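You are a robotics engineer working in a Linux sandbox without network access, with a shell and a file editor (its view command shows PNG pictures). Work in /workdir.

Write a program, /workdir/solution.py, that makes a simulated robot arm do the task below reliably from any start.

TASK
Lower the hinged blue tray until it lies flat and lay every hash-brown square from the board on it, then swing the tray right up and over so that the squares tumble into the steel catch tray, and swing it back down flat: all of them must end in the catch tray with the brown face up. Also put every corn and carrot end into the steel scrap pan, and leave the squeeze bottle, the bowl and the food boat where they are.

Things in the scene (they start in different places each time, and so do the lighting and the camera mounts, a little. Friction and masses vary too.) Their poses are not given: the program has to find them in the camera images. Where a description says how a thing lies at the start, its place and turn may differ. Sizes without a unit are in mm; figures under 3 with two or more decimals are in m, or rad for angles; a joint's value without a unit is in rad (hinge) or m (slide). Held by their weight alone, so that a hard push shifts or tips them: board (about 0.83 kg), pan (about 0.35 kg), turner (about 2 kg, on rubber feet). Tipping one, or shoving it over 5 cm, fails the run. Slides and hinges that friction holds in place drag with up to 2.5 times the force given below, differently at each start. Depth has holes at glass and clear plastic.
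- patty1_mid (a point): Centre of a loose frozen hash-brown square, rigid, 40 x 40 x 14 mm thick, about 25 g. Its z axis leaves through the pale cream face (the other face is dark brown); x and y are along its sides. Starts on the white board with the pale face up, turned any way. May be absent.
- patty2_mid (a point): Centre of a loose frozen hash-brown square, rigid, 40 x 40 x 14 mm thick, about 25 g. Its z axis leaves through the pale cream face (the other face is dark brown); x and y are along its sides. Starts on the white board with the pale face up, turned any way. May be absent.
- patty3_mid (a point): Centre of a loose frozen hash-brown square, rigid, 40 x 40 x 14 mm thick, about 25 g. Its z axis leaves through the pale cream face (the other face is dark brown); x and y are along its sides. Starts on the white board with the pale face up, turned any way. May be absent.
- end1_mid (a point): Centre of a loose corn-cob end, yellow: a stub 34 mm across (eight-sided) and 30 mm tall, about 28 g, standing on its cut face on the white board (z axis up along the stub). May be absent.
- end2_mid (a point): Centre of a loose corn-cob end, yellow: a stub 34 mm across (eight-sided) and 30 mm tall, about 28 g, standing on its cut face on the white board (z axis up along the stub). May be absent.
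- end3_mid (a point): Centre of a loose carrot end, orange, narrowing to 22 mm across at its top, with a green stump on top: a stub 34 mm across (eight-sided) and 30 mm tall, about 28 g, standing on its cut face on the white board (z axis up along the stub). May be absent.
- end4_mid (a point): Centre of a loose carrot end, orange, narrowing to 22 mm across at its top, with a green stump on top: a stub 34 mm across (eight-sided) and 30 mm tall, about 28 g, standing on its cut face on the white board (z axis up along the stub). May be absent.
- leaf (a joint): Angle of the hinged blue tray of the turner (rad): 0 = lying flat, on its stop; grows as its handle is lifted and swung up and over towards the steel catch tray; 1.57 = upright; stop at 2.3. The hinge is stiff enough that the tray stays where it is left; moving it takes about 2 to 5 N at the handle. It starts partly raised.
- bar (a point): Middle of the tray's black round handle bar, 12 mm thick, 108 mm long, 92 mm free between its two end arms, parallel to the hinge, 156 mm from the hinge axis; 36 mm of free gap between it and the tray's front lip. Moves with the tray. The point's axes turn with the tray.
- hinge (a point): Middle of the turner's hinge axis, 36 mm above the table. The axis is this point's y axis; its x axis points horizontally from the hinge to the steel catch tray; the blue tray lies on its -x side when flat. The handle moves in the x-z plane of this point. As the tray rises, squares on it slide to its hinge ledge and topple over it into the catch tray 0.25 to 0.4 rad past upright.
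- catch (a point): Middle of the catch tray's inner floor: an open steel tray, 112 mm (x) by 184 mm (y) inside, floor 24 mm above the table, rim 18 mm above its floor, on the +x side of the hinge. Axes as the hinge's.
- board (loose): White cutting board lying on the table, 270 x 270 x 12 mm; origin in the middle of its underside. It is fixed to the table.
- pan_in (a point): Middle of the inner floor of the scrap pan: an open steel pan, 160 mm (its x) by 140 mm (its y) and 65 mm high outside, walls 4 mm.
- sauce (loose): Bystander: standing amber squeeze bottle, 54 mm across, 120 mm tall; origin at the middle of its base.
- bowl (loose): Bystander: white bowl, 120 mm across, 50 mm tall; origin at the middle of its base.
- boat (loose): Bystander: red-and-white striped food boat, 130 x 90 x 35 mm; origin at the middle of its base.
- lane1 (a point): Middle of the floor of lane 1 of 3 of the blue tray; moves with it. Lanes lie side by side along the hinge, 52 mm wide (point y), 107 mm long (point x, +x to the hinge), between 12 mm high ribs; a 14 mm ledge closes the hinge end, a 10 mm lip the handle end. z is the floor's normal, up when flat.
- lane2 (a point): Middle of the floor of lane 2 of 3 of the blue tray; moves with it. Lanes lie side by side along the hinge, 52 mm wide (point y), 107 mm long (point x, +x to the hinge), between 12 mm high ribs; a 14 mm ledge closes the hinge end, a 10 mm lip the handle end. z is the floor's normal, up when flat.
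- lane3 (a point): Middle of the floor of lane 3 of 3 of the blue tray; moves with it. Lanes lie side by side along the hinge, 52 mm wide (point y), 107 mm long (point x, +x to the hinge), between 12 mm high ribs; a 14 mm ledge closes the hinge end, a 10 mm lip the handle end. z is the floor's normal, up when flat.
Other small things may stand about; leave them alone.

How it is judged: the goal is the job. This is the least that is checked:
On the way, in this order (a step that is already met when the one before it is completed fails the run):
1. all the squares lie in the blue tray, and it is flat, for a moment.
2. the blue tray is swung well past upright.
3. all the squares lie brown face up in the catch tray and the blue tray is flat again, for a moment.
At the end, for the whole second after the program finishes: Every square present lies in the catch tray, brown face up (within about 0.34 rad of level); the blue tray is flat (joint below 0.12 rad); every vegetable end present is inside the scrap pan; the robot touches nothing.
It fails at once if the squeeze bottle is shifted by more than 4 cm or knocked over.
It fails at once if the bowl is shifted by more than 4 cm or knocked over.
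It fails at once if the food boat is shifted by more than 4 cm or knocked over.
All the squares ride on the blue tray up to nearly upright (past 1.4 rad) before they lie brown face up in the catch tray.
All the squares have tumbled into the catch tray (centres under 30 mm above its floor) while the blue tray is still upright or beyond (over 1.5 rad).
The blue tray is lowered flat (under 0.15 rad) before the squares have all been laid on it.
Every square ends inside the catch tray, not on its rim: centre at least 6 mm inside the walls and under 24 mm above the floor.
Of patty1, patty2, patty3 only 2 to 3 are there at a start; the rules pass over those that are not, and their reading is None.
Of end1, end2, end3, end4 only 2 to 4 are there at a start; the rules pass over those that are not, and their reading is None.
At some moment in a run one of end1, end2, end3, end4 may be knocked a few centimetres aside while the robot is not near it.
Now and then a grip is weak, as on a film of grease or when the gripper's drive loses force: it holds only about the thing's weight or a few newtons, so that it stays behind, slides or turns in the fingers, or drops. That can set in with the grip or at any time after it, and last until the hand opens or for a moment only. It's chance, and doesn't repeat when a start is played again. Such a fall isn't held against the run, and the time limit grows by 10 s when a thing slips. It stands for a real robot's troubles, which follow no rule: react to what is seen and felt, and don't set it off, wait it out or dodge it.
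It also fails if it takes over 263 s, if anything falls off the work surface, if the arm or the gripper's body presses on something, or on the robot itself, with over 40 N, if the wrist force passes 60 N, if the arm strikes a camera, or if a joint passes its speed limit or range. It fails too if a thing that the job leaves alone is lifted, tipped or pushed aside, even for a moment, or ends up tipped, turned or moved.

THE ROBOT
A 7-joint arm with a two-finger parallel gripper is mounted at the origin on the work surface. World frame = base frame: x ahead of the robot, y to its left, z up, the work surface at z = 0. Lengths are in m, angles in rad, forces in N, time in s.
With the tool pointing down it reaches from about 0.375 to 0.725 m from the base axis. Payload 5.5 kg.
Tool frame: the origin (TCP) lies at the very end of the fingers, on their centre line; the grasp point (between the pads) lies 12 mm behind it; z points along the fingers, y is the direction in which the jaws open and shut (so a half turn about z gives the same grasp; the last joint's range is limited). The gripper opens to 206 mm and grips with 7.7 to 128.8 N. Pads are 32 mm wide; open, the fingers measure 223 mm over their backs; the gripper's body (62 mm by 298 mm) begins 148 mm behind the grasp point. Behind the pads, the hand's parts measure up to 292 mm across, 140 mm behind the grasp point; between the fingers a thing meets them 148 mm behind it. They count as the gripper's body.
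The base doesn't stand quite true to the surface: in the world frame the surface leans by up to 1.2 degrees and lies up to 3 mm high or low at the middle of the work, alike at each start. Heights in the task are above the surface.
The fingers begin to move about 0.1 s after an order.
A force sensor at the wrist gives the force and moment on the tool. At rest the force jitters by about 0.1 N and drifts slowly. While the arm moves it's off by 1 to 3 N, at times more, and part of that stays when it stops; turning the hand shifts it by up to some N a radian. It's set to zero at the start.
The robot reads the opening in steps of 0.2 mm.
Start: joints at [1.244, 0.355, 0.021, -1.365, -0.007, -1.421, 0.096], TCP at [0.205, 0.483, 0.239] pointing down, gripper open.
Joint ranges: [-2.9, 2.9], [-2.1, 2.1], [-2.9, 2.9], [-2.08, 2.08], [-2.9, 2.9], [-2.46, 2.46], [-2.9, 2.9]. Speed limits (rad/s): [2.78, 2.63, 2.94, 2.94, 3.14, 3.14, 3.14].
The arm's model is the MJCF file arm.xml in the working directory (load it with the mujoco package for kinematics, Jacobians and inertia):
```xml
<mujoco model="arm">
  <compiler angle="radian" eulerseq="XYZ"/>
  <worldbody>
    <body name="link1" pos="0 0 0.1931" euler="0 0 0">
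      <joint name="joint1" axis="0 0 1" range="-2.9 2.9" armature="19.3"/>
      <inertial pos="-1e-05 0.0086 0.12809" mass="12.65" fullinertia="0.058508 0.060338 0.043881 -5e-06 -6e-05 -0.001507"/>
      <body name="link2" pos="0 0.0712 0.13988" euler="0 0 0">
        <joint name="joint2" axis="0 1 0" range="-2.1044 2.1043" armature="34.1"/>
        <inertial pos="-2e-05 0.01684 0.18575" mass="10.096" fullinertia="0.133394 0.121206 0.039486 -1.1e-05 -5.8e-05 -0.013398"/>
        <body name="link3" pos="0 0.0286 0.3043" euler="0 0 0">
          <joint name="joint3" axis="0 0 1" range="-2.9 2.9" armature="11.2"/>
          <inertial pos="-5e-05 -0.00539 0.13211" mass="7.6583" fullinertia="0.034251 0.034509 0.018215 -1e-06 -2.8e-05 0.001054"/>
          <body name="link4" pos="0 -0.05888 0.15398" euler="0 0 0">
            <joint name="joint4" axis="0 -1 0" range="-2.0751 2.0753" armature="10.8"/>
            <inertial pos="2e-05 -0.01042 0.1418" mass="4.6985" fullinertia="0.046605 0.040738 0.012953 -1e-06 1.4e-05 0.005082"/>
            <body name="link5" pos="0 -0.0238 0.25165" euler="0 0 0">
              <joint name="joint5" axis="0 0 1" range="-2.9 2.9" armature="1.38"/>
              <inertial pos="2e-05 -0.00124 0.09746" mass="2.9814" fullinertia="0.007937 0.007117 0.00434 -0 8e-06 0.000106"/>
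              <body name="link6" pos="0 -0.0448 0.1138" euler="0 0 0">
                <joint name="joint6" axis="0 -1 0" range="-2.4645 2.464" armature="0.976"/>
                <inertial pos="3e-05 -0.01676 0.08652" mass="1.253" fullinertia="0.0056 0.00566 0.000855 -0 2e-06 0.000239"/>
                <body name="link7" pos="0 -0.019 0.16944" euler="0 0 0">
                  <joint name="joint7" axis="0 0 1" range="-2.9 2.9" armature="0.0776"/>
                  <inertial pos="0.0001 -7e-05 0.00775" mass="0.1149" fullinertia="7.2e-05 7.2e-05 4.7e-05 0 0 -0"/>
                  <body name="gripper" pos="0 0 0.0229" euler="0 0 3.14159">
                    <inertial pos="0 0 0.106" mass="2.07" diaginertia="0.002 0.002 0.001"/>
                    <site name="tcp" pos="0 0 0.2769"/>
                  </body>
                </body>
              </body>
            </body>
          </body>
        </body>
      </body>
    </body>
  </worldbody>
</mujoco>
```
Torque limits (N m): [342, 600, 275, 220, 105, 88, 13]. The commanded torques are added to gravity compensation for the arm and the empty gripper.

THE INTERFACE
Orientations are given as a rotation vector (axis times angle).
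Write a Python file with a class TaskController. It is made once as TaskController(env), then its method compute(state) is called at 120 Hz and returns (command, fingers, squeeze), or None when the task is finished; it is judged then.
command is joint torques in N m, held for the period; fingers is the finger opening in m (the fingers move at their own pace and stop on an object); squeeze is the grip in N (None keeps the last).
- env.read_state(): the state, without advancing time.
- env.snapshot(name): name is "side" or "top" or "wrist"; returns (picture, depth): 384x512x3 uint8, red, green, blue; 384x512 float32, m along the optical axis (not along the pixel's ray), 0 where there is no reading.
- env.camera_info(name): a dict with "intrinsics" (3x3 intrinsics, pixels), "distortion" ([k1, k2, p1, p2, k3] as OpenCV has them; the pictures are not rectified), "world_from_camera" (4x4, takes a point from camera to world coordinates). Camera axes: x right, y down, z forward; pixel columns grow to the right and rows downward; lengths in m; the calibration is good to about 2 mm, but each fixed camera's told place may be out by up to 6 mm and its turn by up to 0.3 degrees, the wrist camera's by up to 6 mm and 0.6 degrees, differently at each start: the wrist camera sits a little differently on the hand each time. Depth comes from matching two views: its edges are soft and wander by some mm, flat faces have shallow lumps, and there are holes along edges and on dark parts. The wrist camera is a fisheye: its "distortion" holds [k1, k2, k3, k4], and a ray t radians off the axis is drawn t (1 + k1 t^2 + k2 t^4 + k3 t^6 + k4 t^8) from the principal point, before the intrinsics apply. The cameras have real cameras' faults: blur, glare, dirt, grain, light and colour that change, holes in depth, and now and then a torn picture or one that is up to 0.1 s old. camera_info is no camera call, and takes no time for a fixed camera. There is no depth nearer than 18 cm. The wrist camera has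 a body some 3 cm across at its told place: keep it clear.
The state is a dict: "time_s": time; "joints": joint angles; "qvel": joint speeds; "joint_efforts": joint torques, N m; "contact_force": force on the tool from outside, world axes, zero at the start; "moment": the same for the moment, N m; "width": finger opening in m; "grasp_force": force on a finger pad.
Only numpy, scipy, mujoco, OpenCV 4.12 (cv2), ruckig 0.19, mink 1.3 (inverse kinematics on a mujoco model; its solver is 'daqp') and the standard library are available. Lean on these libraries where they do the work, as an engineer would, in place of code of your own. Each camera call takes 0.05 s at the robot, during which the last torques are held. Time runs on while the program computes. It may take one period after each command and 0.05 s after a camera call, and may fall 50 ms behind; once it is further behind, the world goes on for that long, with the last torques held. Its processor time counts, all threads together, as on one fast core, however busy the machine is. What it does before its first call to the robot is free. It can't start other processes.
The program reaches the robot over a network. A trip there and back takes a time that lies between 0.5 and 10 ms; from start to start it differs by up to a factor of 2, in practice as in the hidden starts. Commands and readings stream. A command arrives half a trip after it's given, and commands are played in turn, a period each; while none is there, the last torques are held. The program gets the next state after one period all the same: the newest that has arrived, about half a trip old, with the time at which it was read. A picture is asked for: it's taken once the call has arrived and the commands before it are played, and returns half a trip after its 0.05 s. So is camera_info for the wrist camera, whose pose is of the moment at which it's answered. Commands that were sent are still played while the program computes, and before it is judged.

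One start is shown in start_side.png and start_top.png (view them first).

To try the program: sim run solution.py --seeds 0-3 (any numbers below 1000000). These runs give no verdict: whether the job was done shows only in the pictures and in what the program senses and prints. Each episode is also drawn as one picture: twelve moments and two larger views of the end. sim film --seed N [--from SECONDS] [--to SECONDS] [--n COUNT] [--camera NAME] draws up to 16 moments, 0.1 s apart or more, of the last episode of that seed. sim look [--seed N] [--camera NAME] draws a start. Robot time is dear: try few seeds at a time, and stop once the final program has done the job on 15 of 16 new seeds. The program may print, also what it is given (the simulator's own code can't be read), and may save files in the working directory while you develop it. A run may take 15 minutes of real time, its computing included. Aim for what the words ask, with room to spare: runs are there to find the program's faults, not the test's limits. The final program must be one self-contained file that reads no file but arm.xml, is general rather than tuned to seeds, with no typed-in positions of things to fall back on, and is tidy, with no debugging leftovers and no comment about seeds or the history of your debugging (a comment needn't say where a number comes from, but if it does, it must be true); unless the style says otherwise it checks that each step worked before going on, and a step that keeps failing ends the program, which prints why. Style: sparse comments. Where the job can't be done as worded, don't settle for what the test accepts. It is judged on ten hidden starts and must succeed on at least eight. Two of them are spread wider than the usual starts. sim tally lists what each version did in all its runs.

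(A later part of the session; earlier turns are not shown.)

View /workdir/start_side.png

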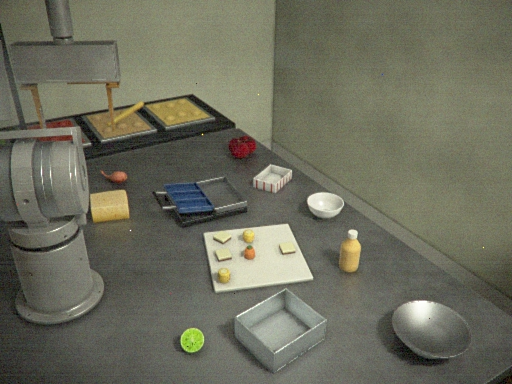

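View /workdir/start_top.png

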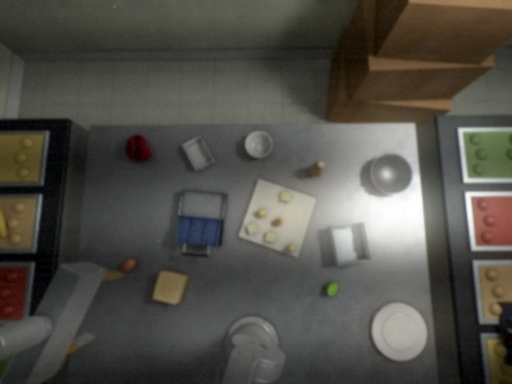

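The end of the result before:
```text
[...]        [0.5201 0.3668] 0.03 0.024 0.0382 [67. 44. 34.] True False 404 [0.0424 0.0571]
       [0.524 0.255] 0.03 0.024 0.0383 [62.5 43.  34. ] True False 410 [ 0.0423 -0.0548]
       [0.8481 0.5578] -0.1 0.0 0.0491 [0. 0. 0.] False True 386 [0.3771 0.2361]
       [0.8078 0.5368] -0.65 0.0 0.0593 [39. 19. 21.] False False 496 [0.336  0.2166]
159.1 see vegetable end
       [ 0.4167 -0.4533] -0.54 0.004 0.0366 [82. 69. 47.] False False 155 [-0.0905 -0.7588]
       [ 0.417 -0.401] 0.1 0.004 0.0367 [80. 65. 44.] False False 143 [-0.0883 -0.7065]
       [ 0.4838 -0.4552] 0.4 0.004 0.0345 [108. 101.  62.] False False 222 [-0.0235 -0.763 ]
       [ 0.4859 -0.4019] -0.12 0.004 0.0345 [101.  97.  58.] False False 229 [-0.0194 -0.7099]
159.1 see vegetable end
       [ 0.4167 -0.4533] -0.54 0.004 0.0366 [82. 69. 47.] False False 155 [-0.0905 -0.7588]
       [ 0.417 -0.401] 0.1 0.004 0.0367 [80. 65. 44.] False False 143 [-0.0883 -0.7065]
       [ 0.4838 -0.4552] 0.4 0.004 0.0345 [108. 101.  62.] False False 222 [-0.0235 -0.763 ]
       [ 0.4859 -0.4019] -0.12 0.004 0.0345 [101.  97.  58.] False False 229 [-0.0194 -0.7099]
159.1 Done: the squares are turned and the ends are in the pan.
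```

```bash
cd /workdir; rm data/r_*; cat > dev/sw.py <<'E'
import pickle,sys,numpy as np
np.set_printoptions(precision=1,suppress=True,linewidth=170,floatmode='fixed')
D=pickle.load(open(sys.argv[1],'rb'));L=D['log'];step=int(sys.argv[2])
for t,e in D['ev']:
    if e[0]=='swing':
        print(e);xy,yaw=e[4],e[5];R=np.array([[np.cos(yaw),np.sin(yaw),0],[-np.sin(yaw),np.cos(yaw),0],[0,0,1]])
        for r in L[(L[:,0]>t+2)&(L[:,0]<e[3])][::step]:
            p=R@(r[5:8]-[*xy,.017]);q=R@(r[1:4]-[*xy,.017]);a=np.arctan2(p[2],-p[0]);F=R@r[8:11]
            print(f'{r[0]:.2f} a={a:.3f} r={np.hypot(p[0],p[2])*1e3:.1f} y={p[1]*1e3:.1f} err',(p-q)*1e3,'F',F,f'rad {-F[0]*np.cos(a)+F[2]*np.sin(a):.1f} tan {F[0]*np.sin(a)+F[2]*np.cos(a):.1f} w={r[11]*1e3:.1f} g={r[12]:.1f}')
E
python dev/sw.py data/first.pkl 20; python - <<'E'
import pickle,numpy as np
np.set_printoptions(precision=1,suppress=True,linewidth=170,floatmode='fixed')
L=pickle.load(open('data/first.pkl','rb'))['log']
for a,b,s in ((21,22.6,12),(87,89.7,10),(95,102.3,20)):
  print()
  for r in L[(L[:,0]>a)&(L[:,0]<b)][::s]: print(f'{r[0]:.2f}',r[5:8]*1e3,(r[5:8]-r[1:4])*1e3,r[8:11],f'{r[11]*1e3:.1f} {r[12]:.1f}')
E
```

```text
('swing', False, False, 33.0417, array([0.5, 0.3]), np.float64(6.300383346177709))
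28.61 a=0.479 r=168.4 y=0.6 err [-0.6  0.6  0.5] F [ 0.3 -0.3  0.5] rad -0.1 tan 0.6 w=34.0 g=0.0
28.77 a=0.443 r=165.5 y=0.5 err [-0.7  0.5  0.5] F [0.5 0.3 1.0] rad -0.1 tan 1.1 w=34.0 g=0.0
28.94 a=0.406 r=162.8 y=0.5 err [-0.7  0.5  0.5] F [-0.2  0.4  0.9] rad 0.5 tan 0.8 w=34.0 g=0.0
29.11 a=0.368 r=160.3 y=0.6 err [-0.7  0.6  0.5] F [ 0.6  0.2 -0.4] rad -0.7 tan -0.2 w=34.0 g=0.0
29.27 a=0.329 r=158.0 y=0.6 err [-0.7  0.6  0.6] F [-0.1  0.3  0.0] rad 0.1 tan 0.0 w=34.0 g=0.0
29.44 a=0.304 r=156.6 y=0.6 err [-0.6  0.6  0.0] F [ 0.5  0.6 -0.6] rad -0.6 tan -0.5 w=34.0 g=0.0
29.61 a=0.304 r=156.5 y=0.5 err [-0.5  0.5  0.1] F [0.4 0.2 0.3] rad -0.3 tan 0.4 w=34.0 g=0.0
29.77 a=0.304 r=156.4 y=0.5 err [-0.4  0.5  0.1] F [0.0 0.3 0.1] rad -0.0 tan 0.1 w=29.8 g=0.0
29.94 a=0.304 r=156.4 y=0.5 err [-0.2  0.5  0.0] F [-2.1  0.3  1.2] rad 2.4 tan 0.5 w=11.3 g=35.0
30.11 a=0.304 r=156.4 y=0.4 err [0.0 0.4 0.1] F [-1.4  1.8  3.6] rad 2.4 tan 3.0 w=11.3 g=35.0
30.27 a=0.286 r=156.4 y=0.4 err [0.8 0.1 0.5] F [-0.8  2.9  4.5] rad 2.1 tan 4.1 w=11.3 g=35.0
30.44 a=0.239 r=156.3 y=0.4 err [ 1.0 -0.1  0.9] F [2.9 1.5 5.9] rad -1.5 tan 6.4 w=11.3 g=35.0
30.61 a=0.174 r=156.2 y=0.5 err [ 0.9 -0.0  1.1] F [2.8 0.5 5.7] rad -1.8 tan 6.1 w=11.3 g=35.0
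30.77 a=0.120 r=156.2 y=0.5 err [ 0.5 -0.0  0.6] F [ 1.8 -0.2  4.5] rad -1.3 tan 4.7 w=11.3 g=35.0
30.94 a=0.093 r=156.2 y=0.5 err [ 0.3 -0.0  0.1] F [2.1 0.5 3.9] rad -1.7 tan 4.1 w=11.3 g=35.0
31.11 a=0.091 r=156.1 y=0.5 err [ 0.3 -0.1  0.2] F [2.0 1.0 4.8] rad -1.6 tan 4.9 w=11.3 g=35.0
31.27 a=0.085 r=156.2 y=0.5 err [ 0.2 -0.0  0.3] F [ 3.4 -0.4  4.9] rad -3.0 tan 5.1 w=11.3 g=35.0
31.44 a=0.073 r=156.2 y=0.5 err [ 0.1 -0.0  0.1] F [2.2 0.2 5.3] rad -1.8 tan 5.4 w=11.3 g=35.0
31.61 a=0.063 r=156.1 y=0.5 err [ 0.0 -0.0  0.1] F [1.4 0.5 4.2] rad -1.1 tan 4.3 w=11.3 g=35.0
31.77 a=0.053 r=156.1 y=0.5 err [-0.0 -0.1  0.1] F [1.6 0.5 4.9] rad -1.4 tan 5.0 w=11.3 g=35.0
31.94 a=0.044 r=156.1 y=0.5 err [-0.1 -0.0  0.1] F [2.6 0.2 4.2] rad -2.4 tan 4.3 w=11.3 g=35.0
32.11 a=0.033 r=156.1 y=0.5 err [-0.1 -0.0  0.1] F [ 2.2 -0.2  4.8] rad -2.1 tan 4.9 w=11.3 g=35.0
32.27 a=0.023 r=156.1 y=0.5 err [-0.1 -0.1  0.1] F [0.9 0.7 4.5] rad -0.8 tan 4.6 w=11.3 g=35.0
32.44 a=0.014 r=156.1 y=0.5 err [-0.1  0.0  0.1] F [1.1 0.4 4.7] rad -1.0 tan 4.7 w=11.3 g=35.0
32.61 a=0.004 r=156.1 y=0.5 err [-0.1 -0.0  0.1] F [ 0.6 -0.2  4.9] rad -0.5 tan 4.9 w=11.3 g=35.0
32.77 a=-0.005 r=156.3 y=0.5 err [-0.1 -0.0 -0.0] F [ 1.4  1.1 -2.8] rad -1.3 tan -2.8 w=11.5 g=20.0
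32.94 a=-0.005 r=156.3 y=0.5 err [-0.2 -0.1 -0.0] F [0.3 0.3 0.2] rad -0.3 tan 0.2 w=26.8 g=0.0
('swing', True, True, 140.9, array([0.5, 0.3]), np.float64(6.308995023373479))
129.80 a=0.242 r=161.4 y=1.1 err [-0.7  1.1 -0.0] F [ 0.0 -0.3 -1.1] rad -0.3 tan -1.0 w=34.0 g=0.0
129.97 a=0.240 r=161.3 y=1.1 err [-0.7  1.1 -0.3] F [0.2 0.3 0.0] rad -0.2 tan 0.1 w=34.0 g=0.0
130.13 a=0.224 r=160.8 y=0.8 err [-0.8  0.8  0.4] F [0.1 0.2 0.2] rad -0.1 tan 0.3 w=34.0 g=0.0
130.30 a=0.184 r=159.2 y=0.3 err [-0.6  0.3  0.5] F [-0.1 -0.2  0.2] rad 0.2 tan 0.2 w=34.0 g=0.0
130.47 a=0.142 r=158.0 y=0.2 err [-0.5  0.2  0.5] F [-0.2  0.4 -0.0] rad 0.2 tan -0.1 w=34.0 g=0.0
130.63 a=0.101 r=157.1 y=0.2 err [-0.3  0.2  0.6] F [-0.0  0.4  0.3] rad 0.0 tan 0.3 w=34.0 g=0.0
130.80 a=0.059 r=156.5 y=0.1 err [-0.3  0.1  0.6] F [-0.1  1.2  0.4] rad 0.1 tan 0.4 w=34.0 g=0.0
130.97 a=0.025 r=156.2 y=0.2 err [-0.2  0.2  0.1] F [ 0.3  0.5 -0.6] rad -0.3 tan -0.6 w=34.0 g=0.0
131.13 a=0.024 r=156.2 y=0.2 err [-0.2  0.2  0.1] F [0.2 0.2 0.1] rad -0.2 tan 0.1 w=34.0 g=0.0
131.30 a=0.024 r=156.2 y=0.2 err [-0.2  0.2  0.1] F [0.4 0.4 0.1] rad -0.4 tan 0.1 w=33.7 g=0.0
131.47 a=0.024 r=156.0 y=0.1 err [-0.1  0.1  0.1] F [-1.2  3.1 -0.5] rad 1.2 tan -0.5 w=11.3 g=35.0
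131.63 a=0.024 r=156.0 y=0.2 err [-0.1 -0.1  0.0] F [-0.9  3.0 -0.9] rad 0.9 tan -0.9 w=11.3 g=35.0
131.80 a=0.030 r=156.0 y=0.2 err [ 0.1 -0.1 -1.6] F [-1.9  1.8 -6.4] rad 1.7 tan -6.4 w=11.3 g=35.0
131.97 a=0.071 r=156.1 y=0.1 err [-0.0 -0.2 -2.0] F [ 0.3  0.2 -8.8] rad -0.9 tan -8.8 w=11.3 g=35.0
132.13 a=0.142 r=156.1 y=-0.3 err [-0.1 -0.6 -2.0] F [-2.2  1.7 -8.9] rad 0.9 tan -9.1 w=11.3 g=35.0
132.30 a=0.234 r=156.1 y=-0.6 err [-0.1 -0.9 -1.8] F [-3.5  1.5 -6.8] rad 1.8 tan -7.4 w=11.3 g=35.0
132.47 a=0.327 r=156.4 y=-0.8 err [-0.4 -1.1 -1.6] F [-5.9  1.5 -7.0] rad 3.4 tan -8.6 w=11.3 g=35.0
132.63 a=0.419 r=157.1 y=-1.0 err [-0.6 -1.3 -1.5] F [-5.9 -1.1 -5.8] rad 3.1 tan -7.7 w=11.3 g=35.0
132.80 a=0.512 r=157.3 y=-0.9 err [-0.4 -1.2 -1.3] F [-5.0 -1.9 -5.4] rad 1.7 tan -7.2 w=11.3 g=35.0
132.97 a=0.603 r=157.7 y=-0.9 err [-0.7 -1.1 -1.2] F [-6.9 -1.7 -5.5] rad 2.6 tan -8.4 w=11.3 g=35.0
133.13 a=0.694 r=158.1 y=-0.8 err [-1.0 -0.9 -1.2] F [-6.6  0.3 -4.9] rad 2.0 tan -8.0 w=11.3 g=35.0
133.30 a=0.791 r=158.5 y=-0.6 err [-0.7 -0.6 -0.4] F [-5.6 -1.1 -3.7] rad 1.3 tan -6.6 w=11.3 g=35.0
133.47 a=0.881 r=158.9 y=-0.4 err [-1.0 -0.5 -0.4] F [-11.1  -2.3   3.5] rad 9.8 tan -6.4 w=11.3 g=35.0
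133.63 a=0.971 r=159.3 y=-0.4 err [-1.1 -0.4 -0.5] F [-6.9  0.6 -4.9] rad -0.1 tan -8.4 w=11.3 g=35.0
133.80 a=1.062 r=160.0 y=-0.4 err [-1.3 -0.4 -0.5] F [-10.3  -1.2   2.1] rad 6.9 tan -8.0 w=11.3 g=35.0
133.97 a=1.153 r=161.1 y=-0.4 err [-1.4 -0.4 -0.3] F [-11.0  -0.5   7.1] rad 11.0 tan -7.1 w=11.3 g=35.0
134.13 a=1.244 r=162.3 y=-0.5 err [-1.5 -0.5 -0.3] F [-10.9  -1.1   6.4] rad 9.5 tan -8.2 w=11.3 g=35.0
134.30 a=1.337 r=163.6 y=-0.5 err [-1.4 -0.3 -0.1] F [-10.7  -2.9   8.2] rad 10.5 tan -8.5 w=11.3 g=35.0
134.47 a=1.430 r=164.8 y=-0.6 err [-1.2 -0.2 -0.0] F [-9.0 -2.5 11.5] rad 12.6 tan -7.3 w=11.3 g=35.0
134.63 a=1.514 r=165.8 y=-0.7 err [-0.6 -0.0  0.1] F [-7.7 -2.2  9.2] rad 9.6 tan -7.1 w=11.3 g=35.0
134.80 a=1.570 r=166.6 y=-0.8 err [-0.1  0.1  0.1] F [-6.1 -1.2  6.9] rad 6.9 tan -6.1 w=11.3 g=35.0
134.97 a=1.598 r=166.9 y=-0.8 err [ 0.3  0.1 -0.1] F [-6.9 -1.3  4.1] rad 4.0 tan -7.0 w=11.3 g=35.0
135.13 a=1.602 r=167.0 y=-0.7 err [ 0.3  0.4 -0.1] F [-6.0 -3.3 -0.5] rad -0.7 tan -6.0 w=11.3 g=35.0
135.30 a=1.609 r=167.0 y=-0.9 err [ 0.0  0.4 -0.1] F [-7.2  1.6  2.3] rad 2.1 tan -7.3 w=11.3 g=35.0
135.47 a=1.643 r=167.4 y=-0.9 err [-0.2  0.3  0.1] F [-7.4  2.3  2.1] rad 1.5 tan -7.5 w=11.3 g=35.0
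135.63 a=1.697 r=168.0 y=-1.0 err [-0.6  0.2  0.3] F [-4.9  1.7  7.2] rad 6.5 tan -5.8 w=11.3 g=35.0
135.80 a=1.755 r=168.5 y=-1.0 err [-0.7  0.1  0.3] F [-3.9  1.6  7.2] rad 6.4 tan -5.1 w=11.3 g=35.0
135.97 a=1.813 r=169.0 y=-1.1 err [-0.7  0.0  0.3] F [-5.5  1.3  2.4] rad 1.0 tan -5.9 w=11.3 g=35.0
136.13 a=1.870 r=169.2 y=-1.1 err [-0.8 -0.1  0.3] F [-5.2  0.5  5.6] rad 3.9 tan -6.6 w=11.3 g=35.0
136.30 a=1.928 r=169.5 y=-1.2 err [-0.9 -0.1  0.4] F [-4.7  0.9  6.7] rad 4.7 tan -6.8 w=11.3 g=35.0
136.47 a=1.986 r=169.7 y=-1.2 err [-1.0 -0.1  0.4] F [-3.9  0.1  5.5] rad 3.5 tan -5.8 w=11.3 g=35.0
136.63 a=2.045 r=170.0 y=-1.2 err [-0.9 -0.1  0.4] F [-3.6 -0.2  5.6] rad 3.3 tan -5.7 w=11.3 g=35.0
136.80 a=2.103 r=170.0 y=-1.2 err [-0.9 -0.1  0.4] F [-4.3 -1.1  6.2] rad 3.1 tan -6.8 w=11.3 g=35.0
136.97 a=2.151 r=170.2 y=-1.2 err [-0.2  0.1  0.1] F [-2.4 -2.0  3.4] rad 1.5 tan -3.9 w=11.3 g=35.0
137.13 a=2.170 r=170.2 y=-1.2 err [ 0.1  0.3 -0.1] F [-3.1 -3.0  5.1] rad 2.4 tan -5.4 w=11.3 g=35.0
137.30 a=2.170 r=170.2 y=-1.2 err [ 0.0  0.7 -0.1] F [-3.5 -3.2  4.6] rad 1.8 tan -5.5 w=11.3 g=35.0
137.47 a=2.170 r=170.2 y=-1.2 err [ 0.0  0.8 -0.1] F [-4.0 -1.7  3.9] rad 0.9 tan -5.5 w=11.3 g=35.0
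137.63 a=2.171 r=170.3 y=-1.3 err [ 0.1  0.8 -0.1] F [-4.6  0.2  3.3] rad 0.1 tan -5.7 w=11.3 g=35.0
137.80 a=2.171 r=170.2 y=-1.2 err [ 0.1  0.8 -0.1] F [-4.8  0.1  3.1] rad -0.1 tan -5.7 w=11.3 g=35.0
137.97 a=2.170 r=170.2 y=-1.4 err [ 0.6  0.6 -0.4] F [ 2.1  5.2 -2.0] rad -0.5 tan 2.9 w=11.3 g=35.0
138.13 a=2.147 r=170.3 y=-1.8 err [ 1.6 -0.6 -0.8] F [ 2.7  5.7 -4.0] rad -1.9 tan 4.5 w=11.3 g=35.0
138.30 a=2.092 r=170.4 y=-1.6 err [ 1.8 -0.7 -0.7] F [ 6.3  1.4 -1.1] rad 2.2 tan 6.1 w=11.3 g=35.0
138.47 a=2.013 r=171.0 y=-1.4 err [ 2.4 -0.4 -0.6] F [ 9.1 -3.8  0.1] rad 4.0 tan 8.1 w=11.3 g=35.0
138.63 a=1.920 r=171.6 y=-1.3 err [ 2.4  0.0 -0.4] F [ 9.3 -2.9  2.9] rad 5.9 tan 7.8 w=11.3 g=35.0
138.80 a=1.828 r=172.1 y=-1.3 err [ 2.2  0.2 -0.2] F [ 8.5 -0.7  6.0] rad 7.9 tan 6.7 w=11.3 g=35.0
138.97 a=1.734 r=172.5 y=-1.2 err [ 2.0  0.2 -0.1] F [8.5 0.3 4.5] rad 5.8 tan 7.6 w=11.3 g=35.0
139.13 a=1.642 r=172.7 y=-1.2 err [ 1.8  0.3 -0.1] F [8.0 2.9 2.3] rad 2.9 tan 7.8 w=11.3 g=35.0
139.30 a=1.549 r=172.9 y=-1.1 err [1.6 0.2 0.1] F [7.7 2.6 3.0] rad 2.8 tan 7.7 w=11.3 g=35.0
139.47 a=1.457 r=172.9 y=-1.1 err [1.5 0.0 0.1] F [6.1 3.3 1.3] rad 0.6 tan 6.2 w=11.1 g=35.0
139.63 a=1.365 r=172.7 y=-0.9 err [ 1.5 -0.1  0.2] F [ 5.6  4.4 -2.4] rad -3.5 tan 5.0 w=10.7 g=34.8
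139.80 a=1.273 r=172.4 y=-0.8 err [ 1.3 -0.4  0.3] F [ 7.4  2.9 -3.8] rad -5.8 tan 6.0 w=10.4 g=34.0
139.97 a=1.181 r=171.8 y=-0.7 err [ 1.3 -0.4  0.6] F [ 6.0  2.3 -4.6] rad -6.5 tan 3.9 w=10.0 g=32.8
140.13 a=1.090 r=171.0 y=-0.6 err [ 1.3 -0.4  0.8] F [ 7.2  0.9 -3.2] rad -6.2 tan 4.9 w=9.5 g=31.3
140.30 a=0.999 r=170.1 y=-0.6 err [ 1.3 -0.3  1.0] F [ 8.1  2.2 -2.9] rad -6.8 tan 5.2 w=8.7 g=29.4
140.47 a=0.908 r=169.0 y=-0.5 err [ 1.3 -0.3  1.1] F [ 7.5  2.3 -1.3] rad -5.6 tan 5.1 w=8.0 g=27.1
140.63 a=0.837 r=169.1 y=-1.7 err [-2.9 -1.2 -1.8] F [-9.0 -0.6 11.7] rad 14.7 tan 1.2 w=2.2 g=14.3
140.80 a=0.849 r=169.0 y=-0.4 err [-1.3  0.1 -0.5] F [0.3 0.5 0.3] rad 0.0 tan 0.4 w=26.4 g=0.0
('swing', False, False, 150.65, array([0.5, 0.3]), np.float64(6.314387498288112))
145.76 a=0.814 r=171.4 y=0.3 err [-0.3  0.3  0.5] F [-0.4 -0.1  1.1] rad 1.1 tan 0.5 w=34.0 g=0.0
145.93 a=0.786 r=166.6 y=0.3 err [-0.3  0.3  0.5] F [0.9 0.3 0.4] rad -0.4 tan 0.9 w=34.0 g=0.0
146.09 a=0.757 r=162.0 y=0.3 err [-0.3  0.3  0.6] F [1.0 0.2 0.3] rad -0.5 tan 0.9 w=34.0 g=0.0
146.26 a=0.727 r=157.6 y=0.3 err [-0.3  0.3  0.5] F [ 0.2  0.9 -0.6] rad -0.5 tan -0.4 w=34.0 g=0.0
146.43 a=0.718 r=156.3 y=0.4 err [-0.3  0.4  0.1] F [0.2 0.3 0.3] rad 0.1 tan 0.4 w=34.0 g=0.0
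146.59 a=0.718 r=156.3 y=0.4 err [-0.3  0.4  0.1] F [0.1 0.5 0.4] rad 0.1 tan 0.4 w=34.0 g=0.0
146.76 a=0.718 r=156.3 y=0.4 err [-0.3  0.4  0.1] F [0.3 0.3 0.2] rad -0.1 tan 0.4 w=18.2 g=0.0
146.93 a=0.718 r=156.4 y=0.3 err [ 0.2  0.3 -0.4] F [-4.4  2.0  1.7] rad 4.5 tan -1.7 w=11.3 g=35.0
147.09 a=0.715 r=156.4 y=0.3 err [ 0.9 -0.1 -0.4] F [0.9 4.1 3.8] rad 1.8 tan 3.5 w=11.3 g=35.0
147.26 a=0.687 r=156.5 y=0.4 err [ 1.3 -0.1  0.0] F [ 5.0 -0.0  3.1] rad -1.9 tan 5.5 w=11.3 g=35.0
147.43 a=0.631 r=156.5 y=0.5 err [1.2 0.0 0.7] F [ 5.5 -0.2  3.5] rad -2.4 tan 6.1 w=11.3 g=35.0
147.59 a=0.552 r=156.7 y=0.6 err [1.2 0.2 1.9] F [ 4.8 -1.0  3.7] rad -2.2 tan 5.7 w=11.3 g=35.0
147.76 a=0.459 r=156.8 y=0.6 err [0.7 0.2 1.9] F [ 4.8 -0.5  4.2] rad -2.4 tan 5.8 w=11.3 g=35.0
147.93 a=0.366 r=156.5 y=0.6 err [0.5 0.2 1.7] F [3.7 0.5 5.5] rad -1.5 tan 6.4 w=11.3 g=35.0
148.09 a=0.273 r=156.3 y=0.7 err [0.3 0.2 1.6] F [4.3 1.0 4.2] rad -3.0 tan 5.2 w=11.3 g=35.0
148.26 a=0.188 r=156.1 y=0.7 err [0.1 0.3 1.2] F [3.9 1.4 4.0] rad -3.1 tan 4.6 w=11.3 g=35.0
148.43 a=0.128 r=156.0 y=0.7 err [-0.1  0.2  0.7] F [1.8 2.2 4.7] rad -1.2 tan 4.9 w=11.3 g=35.0
148.59 a=0.096 r=155.9 y=0.7 err [-0.1  0.1  0.2] F [1.8 2.5 4.7] rad -1.3 tan 4.8 w=11.3 g=35.0
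148.76 a=0.090 r=155.9 y=0.7 err [-0.1 -0.0  0.1] F [1.2 2.3 4.4] rad -0.8 tan 4.5 w=11.3 g=35.0
148.93 a=0.087 r=155.9 y=0.7 err [-0.1 -0.1  0.3] F [0.8 2.3 5.1] rad -0.3 tan 5.2 w=11.3 g=35.0
149.09 a=0.075 r=155.9 y=0.7 err [-0.1 -0.1  0.1] F [1.0 1.6 5.7] rad -0.6 tan 5.8 w=11.3 g=35.0
149.26 a=0.065 r=155.9 y=0.7 err [-0.1 -0.1  0.1] F [0.7 1.7 5.2] rad -0.4 tan 5.2 w=11.3 g=35.0
149.43 a=0.055 r=155.9 y=0.7 err [-0.1 -0.0  0.1] F [1.1 0.5 5.5] rad -0.8 tan 5.6 w=11.3 g=35.0
149.59 a=0.045 r=155.9 y=0.7 err [-0.0 -0.0  0.1] F [2.1 0.2 5.5] rad -1.9 tan 5.6 w=11.3 g=35.0
149.76 a=0.036 r=155.9 y=0.7 err [-0.0 -0.1  0.1] F [0.5 1.8 4.4] rad -0.3 tan 4.4 w=11.3 g=35.0
149.93 a=0.025 r=155.9 y=0.7 err [-0.1 -0.1  0.1] F [1.3 1.3 4.9] rad -1.2 tan 4.9 w=11.3 g=35.0
150.09 a=0.015 r=155.9 y=0.7 err [-0.0 -0.0  0.1] F [1.3 0.2 5.9] rad -1.2 tan 5.9 w=11.3 g=35.0
150.26 a=0.006 r=155.9 y=0.7 err [-0.0 -0.1  0.1] F [0.5 1.3 5.0] rad -0.4 tan 5.0 w=11.3 g=35.0
150.43 a=0.000 r=155.9 y=0.7 err [-0.1 -0.1 -0.0] F [ 2.7  0.2 -4.0] rad -2.7 tan -4.0 w=11.6 g=20.0
150.59 a=0.000 r=155.9 y=0.7 err [-0.1 -0.0  0.0] F [0.4 0.2 0.5] rad -0.4 tan 0.5 w=30.9 g=0.0

21.01 [530.1   6.6  20.8] [0.1 0.6 0.1] [0.1 0.5 0.1] 10.0 0.0
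21.11 [530.1   6.6  20.1] [0.1 0.6 0.1] [0.3 0.3 0.0] 10.0 0.0
21.21 [530.0   6.6  19.3] [0.0 0.6 0.1] [0.2 0.3 0.0] 10.0 0.0
21.31 [530.0   6.7  18.5] [0.0 0.7 0.1] [ 0.1  0.2 -0.1] 10.0 0.0
21.41 [530.0   6.5  17.7] [0.0 0.5 0.1] [ 0.2 -0.1  0.2] 10.0 0.0
21.51 [530.0   6.6  16.9] [0.0 0.6 0.1] [ 0.0  0.2 -0.2] 10.0 0.0
21.61 [530.0   6.5  16.1] [0.0 0.5 0.1] [-0.0 -0.1  0.2] 10.0 0.0
21.71 [530.0   6.5  15.3] [0.0 0.5 0.1] [0.0 0.3 0.4] 10.0 0.0
21.81 [530.0   6.5  14.5] [0.0 0.5 0.1] [0.3 0.3 0.6] 10.0 0.0
21.91 [530.0   6.5  13.7] [-0.0  0.5  0.1] [-0.3 -0.0  0.2] 10.0 0.0
22.01 [530.0   6.6  12.9] [0.0 0.6 0.1] [ 0.2  0.3 -0.3] 10.0 0.0
22.11 [530.0   6.6  12.1] [ 0.0  0.6 -0.5] [-1.9  2.1 15.5] 10.0 8.7
22.21 [530.1   6.4  12.3] [ 0.1  0.4 -0.3] [-0.9 -0.2 -1.5] 10.0 0.0
22.31 [530.1   6.4  12.3] [ 0.1  0.4 -0.6] [ 0.6 -0.1 -0.2] 10.0 0.0
22.41 [530.3   6.3  16.0] [ 0.3  0.3 -2.8] [ 0.2 -0.2 -3.2] 10.0 0.0
22.51 [530.4   5.8  30.9] [ 0.4 -0.2 -4.7] [ 0.0 -1.5 -0.8] 10.0 0.0

87.01 [470.6  84.3  53.8] [-0.3  0.1  2.5] [-0.1 -0.9  0.8] 59.5 0.0
87.09 [470.7  84.3  42.2] [-0.2  0.1  2.0] [-1.0  0.2 -0.9] 59.5 0.0
87.17 [470.9  84.6  35.6] [-0.0  0.4  0.6] [-0.1 -0.3 -1.4] 59.5 0.0
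87.26 [471.0  84.7  34.4] [ 0.1  0.4 -0.0] [0.4 0.2 0.6] 59.5 0.0
87.34 [471.0  84.7  34.2] [0.1 0.5 0.3] [0.1 0.4 0.9] 59.5 0.0
87.42 [471.0  84.7  31.9] [0.1 0.5 0.6] [1.0 0.9 0.8] 59.5 0.0
87.51 [470.8  84.7  28.5] [-0.1  0.4  0.5] [-0.0  0.8  0.5] 59.5 0.0
87.59 [470.8  84.4  25.2] [-0.1  0.2  0.5] [ 0.1 -0.2  0.2] 59.5 0.0
87.67 [470.7  84.4  21.9] [-0.2  0.2  0.5] [-0.6  0.2 -0.2] 59.5 0.0
87.76 [470.7  84.4  18.6] [-0.2  0.2  0.5] [ 0.1 -0.5  0.3] 59.5 0.0
87.84 [470.8  84.4  15.8] [-0.1  0.2  0.3] [-0.0  0.3 -0.1] 59.5 0.0
87.92 [470.9  84.5  15.1] [-0.0  0.3  0.1] [-0.1 -0.0  0.5] 59.5 0.0
88.01 [470.9  84.5  15.1] [-0.0  0.3  0.1] [0.0 0.3 0.2] 59.5 0.0
88.09 [470.9  84.5  15.1] [0.0 0.3 0.1] [-0.1  0.2  0.3] 59.5 0.0
88.17 [470.9  84.5  15.1] [0.0 0.2 0.1] [0.2 0.2 0.2] 57.7 0.0
88.26 [470.9  84.5  15.1] [-0.0  0.2  0.1] [0.1 0.2 0.2] 41.9 0.0
88.34 [470.9  84.5  15.1] [-0.0  0.2  0.1] [0.1 0.2 0.4] 39.9 19.9
88.42 [470.9  84.5  15.1] [-0.0  0.3  0.1] [0.1 0.3 0.4] 39.9 19.9
88.51 [471.1  84.5  15.5] [ 0.2  0.3 -1.1] [ 0.7  0.6 -0.9] 40.0 3.7
88.59 [471.6  84.4  21.2] [ 0.7  0.2 -3.1] [ 0.6  0.3 -1.2] 40.0 2.0
88.67 [471.6  84.0  32.5] [ 0.7 -0.2 -3.8] [ 1.6  0.6 -0.2] 20.2 0.0
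88.76 [471.5  83.5  45.1] [ 0.6 -0.7 -3.7] [ 1.9 -0.6  1.3] 3.5 0.0
88.84 [471.4  83.0  57.9] [ 0.5 -1.2 -3.3] [0.1 0.6 0.2] 0.5 0.0
88.92 [471.4  82.5  70.7] [ 0.5 -1.7 -3.0] [-0.5  1.7  0.1] 0.5 0.0
89.01 [471.5  82.1  83.4] [ 0.6 -2.1 -2.8] [0.3 0.2 0.0] 0.5 0.0
89.09 [471.5  82.0  96.1] [ 0.6 -2.2 -2.7] [ 0.6  0.7 -0.7] 0.5 0.0
89.17 [471.5  82.0 108.7] [ 0.6 -2.2 -2.6] [-0.1  0.3 -0.4] 0.5 0.0
89.26 [471.4  82.4 121.2] [ 0.5 -1.8 -2.5] [-0.0  1.4 -0.6] 0.5 0.0
89.34 [471.2  82.7 133.7] [ 0.3 -1.5 -2.5] [1.2 0.8 0.3] 0.5 0.0
89.42 [471.2  82.9 146.2] [ 0.3 -1.3 -2.5] [-0.7  1.9  1.9] 0.5 0.0
89.51 [471.1  83.0 156.9] [ 0.2 -1.2 -1.6] [-0.3  0.7  1.5] 0.5 0.0
89.59 [470.9  82.9 161.7] [ 0.0 -1.3 -0.1] [-0.0 -0.1  0.9] 0.5 0.0
89.67 [470.9  82.9 162.2] [ 0.0 -1.3  0.1] [0.6 0.3 0.2] 0.5 0.0

95.01 [471.6  85.3  79.2] [-0.3  1.0  1.6] [-0.0 -0.5 -2.4] 58.6 0.0
95.17 [471.8  85.4  74.9] [-0.0  1.1 -0.0] [0.0 0.1 0.1] 58.6 0.0
95.34 [471.7  84.8  65.6] [-0.2  0.5  2.1] [ 1.3 -0.5  1.4] 58.6 0.0
95.51 [471.7  84.4  42.2] [-0.2  0.1  2.1] [-0.2 -0.1 -2.2] 58.6 0.0
95.67 [472.0  84.7  34.4] [ 0.1  0.4 -0.0] [ 0.1 -0.0  0.2] 58.6 0.0
95.84 [472.0  84.8  32.0] [0.1 0.5 0.5] [ 0.5 -0.9 -0.0] 58.6 0.0
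96.01 [471.7  84.5  25.2] [-0.2  0.2  0.5] [ 0.7  0.5 -0.4] 58.6 0.0
96.17 [471.7  84.5  18.6] [-0.2  0.2  0.5] [-0.0  0.2  0.4] 58.6 0.0
96.34 [471.9  84.5  15.1] [-0.0  0.2  0.1] [-0.2  0.1  0.5] 58.6 0.0
96.51 [471.8  84.5  15.1] [-0.0  0.2  0.1] [0.2 0.2 0.4] 58.6 0.0
96.67 [471.8  84.5  15.1] [-0.1  0.2  0.1] [0.2 0.2 0.3] 41.0 0.4
96.84 [471.8  84.5  15.1] [-0.0  0.2  0.1] [0.2 0.1 0.2] 40.2 19.7
97.01 [472.6  84.5  21.2] [ 0.7  0.2 -3.0] [-1.0  0.6 -2.3] 40.2 19.7
97.17 [472.5  83.6  45.1] [ 0.7 -0.8 -3.6] [ 0.4  1.0 -0.3] 40.2 19.7
97.34 [472.5  82.6  70.7] [ 0.6 -1.7 -3.0] [ 0.1  0.7 -0.8] 40.2 19.7
97.51 [472.5  82.1  96.1] [ 0.6 -2.2 -2.7] [ 0.9  1.3 -0.3] 40.2 19.7
97.67 [472.3  82.5 121.2] [ 0.4 -1.8 -2.5] [-1.3  0.3  0.0] 40.2 19.7
97.84 [472.2  83.0 146.2] [ 0.3 -1.3 -2.4] [ 0.8  1.6 -1.3] 40.2 19.7
98.01 [471.9  83.0 161.8] [ 0.0 -1.3 -0.1] [0.0 0.5 1.5] 40.2 19.7
98.17 [471.7  84.3 162.2] [ 0.3 -1.5  0.2] [ 0.5 -1.2 -0.2] 40.2 19.7
98.34 [467.1  98.9 162.6] [ 0.8 -3.0  0.5] [ 0.9 -1.1 -0.5] 40.2 19.7
98.51 [455.9 131.7 162.4] [ 0.6 -4.9  0.4] [ 1.9 -0.5  0.3] 40.2 19.7
98.67 [442.8 173.1 162.6] [ 0.6 -5.1  0.6] [1.4 1.4 0.5] 40.2 19.7
98.84 [431.5 215.0 162.4] [ 2.0 -3.5  0.3] [-0.6  1.1 -1.0] 40.2 19.7
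99.01 [422.6 243.0 162.2] [ 1.3 -1.4  0.2] [-0.6  2.0  0.2] 40.2 19.7
99.17 [419.5 252.0 162.2] [0.5 0.4 0.1] [-0.1  0.7 -0.0] 40.2 19.7
99.34 [418.7 251.5 160.4] [-0.3 -0.2  1.5] [-0.5  0.4  2.2] 40.2 19.7
99.51 [417.8 251.5 140.1] [-1.2 -0.2  3.1] [ 0.1  0.6 -1.1] 40.2 19.7
99.67 [418.0 252.4 114.9] [-1.0  0.8  2.8] [ 0.6 -0.3  0.0] 40.2 19.7
99.84 [418.2 252.6  89.6] [-0.8  0.9  2.6] [-0.2 -0.5  0.3] 40.2 19.7
100.01 [418.3 252.8  67.5] [-0.8  1.2  1.2] [ 0.5 -0.1 -3.1] 40.2 19.7
100.17 [418.4 253.1  63.9] [-0.6  1.4 -0.0] [ 0.3  0.3 -0.1] 40.2 19.7
100.34 [418.4 253.0  60.4] [-0.6  1.3  0.3] [-0.2  0.7 -0.2] 40.2 19.7
100.51 [418.2 252.8  55.3] [-0.8  1.1  0.2] [ 0.0 -0.8  0.3] 40.2 19.7
100.67 [418.1 252.8  50.3] [-0.9  1.1  0.2] [0.0 0.8 0.3] 40.2 19.7
100.84 [418.4 252.6  45.4] [-0.7  0.9  0.3] [ 0.5  0.1 -1.0] 40.2 19.7
101.01 [418.4 252.5  40.7] [-0.6  0.8  0.2] [ 0.5  0.2 -0.6] 40.2 19.7
101.17 [418.7 252.6  40.4] [-0.3  0.9 -0.3] [-1.1  0.4 -0.7] 40.2 19.7
101.34 [418.7 252.5  40.4] [-0.3  0.8 -0.3] [0.2 0.0 0.4] 45.7 0.0
101.51 [418.8 252.6  40.6] [-0.3  0.9 -1.0] [ 0.2 -0.2 -1.2] 52.1 0.0
101.67 [419.3 252.3  58.0] [ 0.3  0.7 -4.4] [-1.8  1.7 -1.7] 52.2 0.0
101.84 [419.9 251.3  98.1] [ 0.9 -0.4 -5.1] [0.5 0.2 1.7] 52.2 0.0
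102.01 [420.1 250.5 139.4] [ 1.1 -1.2 -4.0] [0.0 0.4 1.0] 52.2 0.0
102.17 [419.6 250.2 161.1] [ 0.6 -1.4 -0.4] [-0.1  0.2  2.4] 52.2 0.0
```

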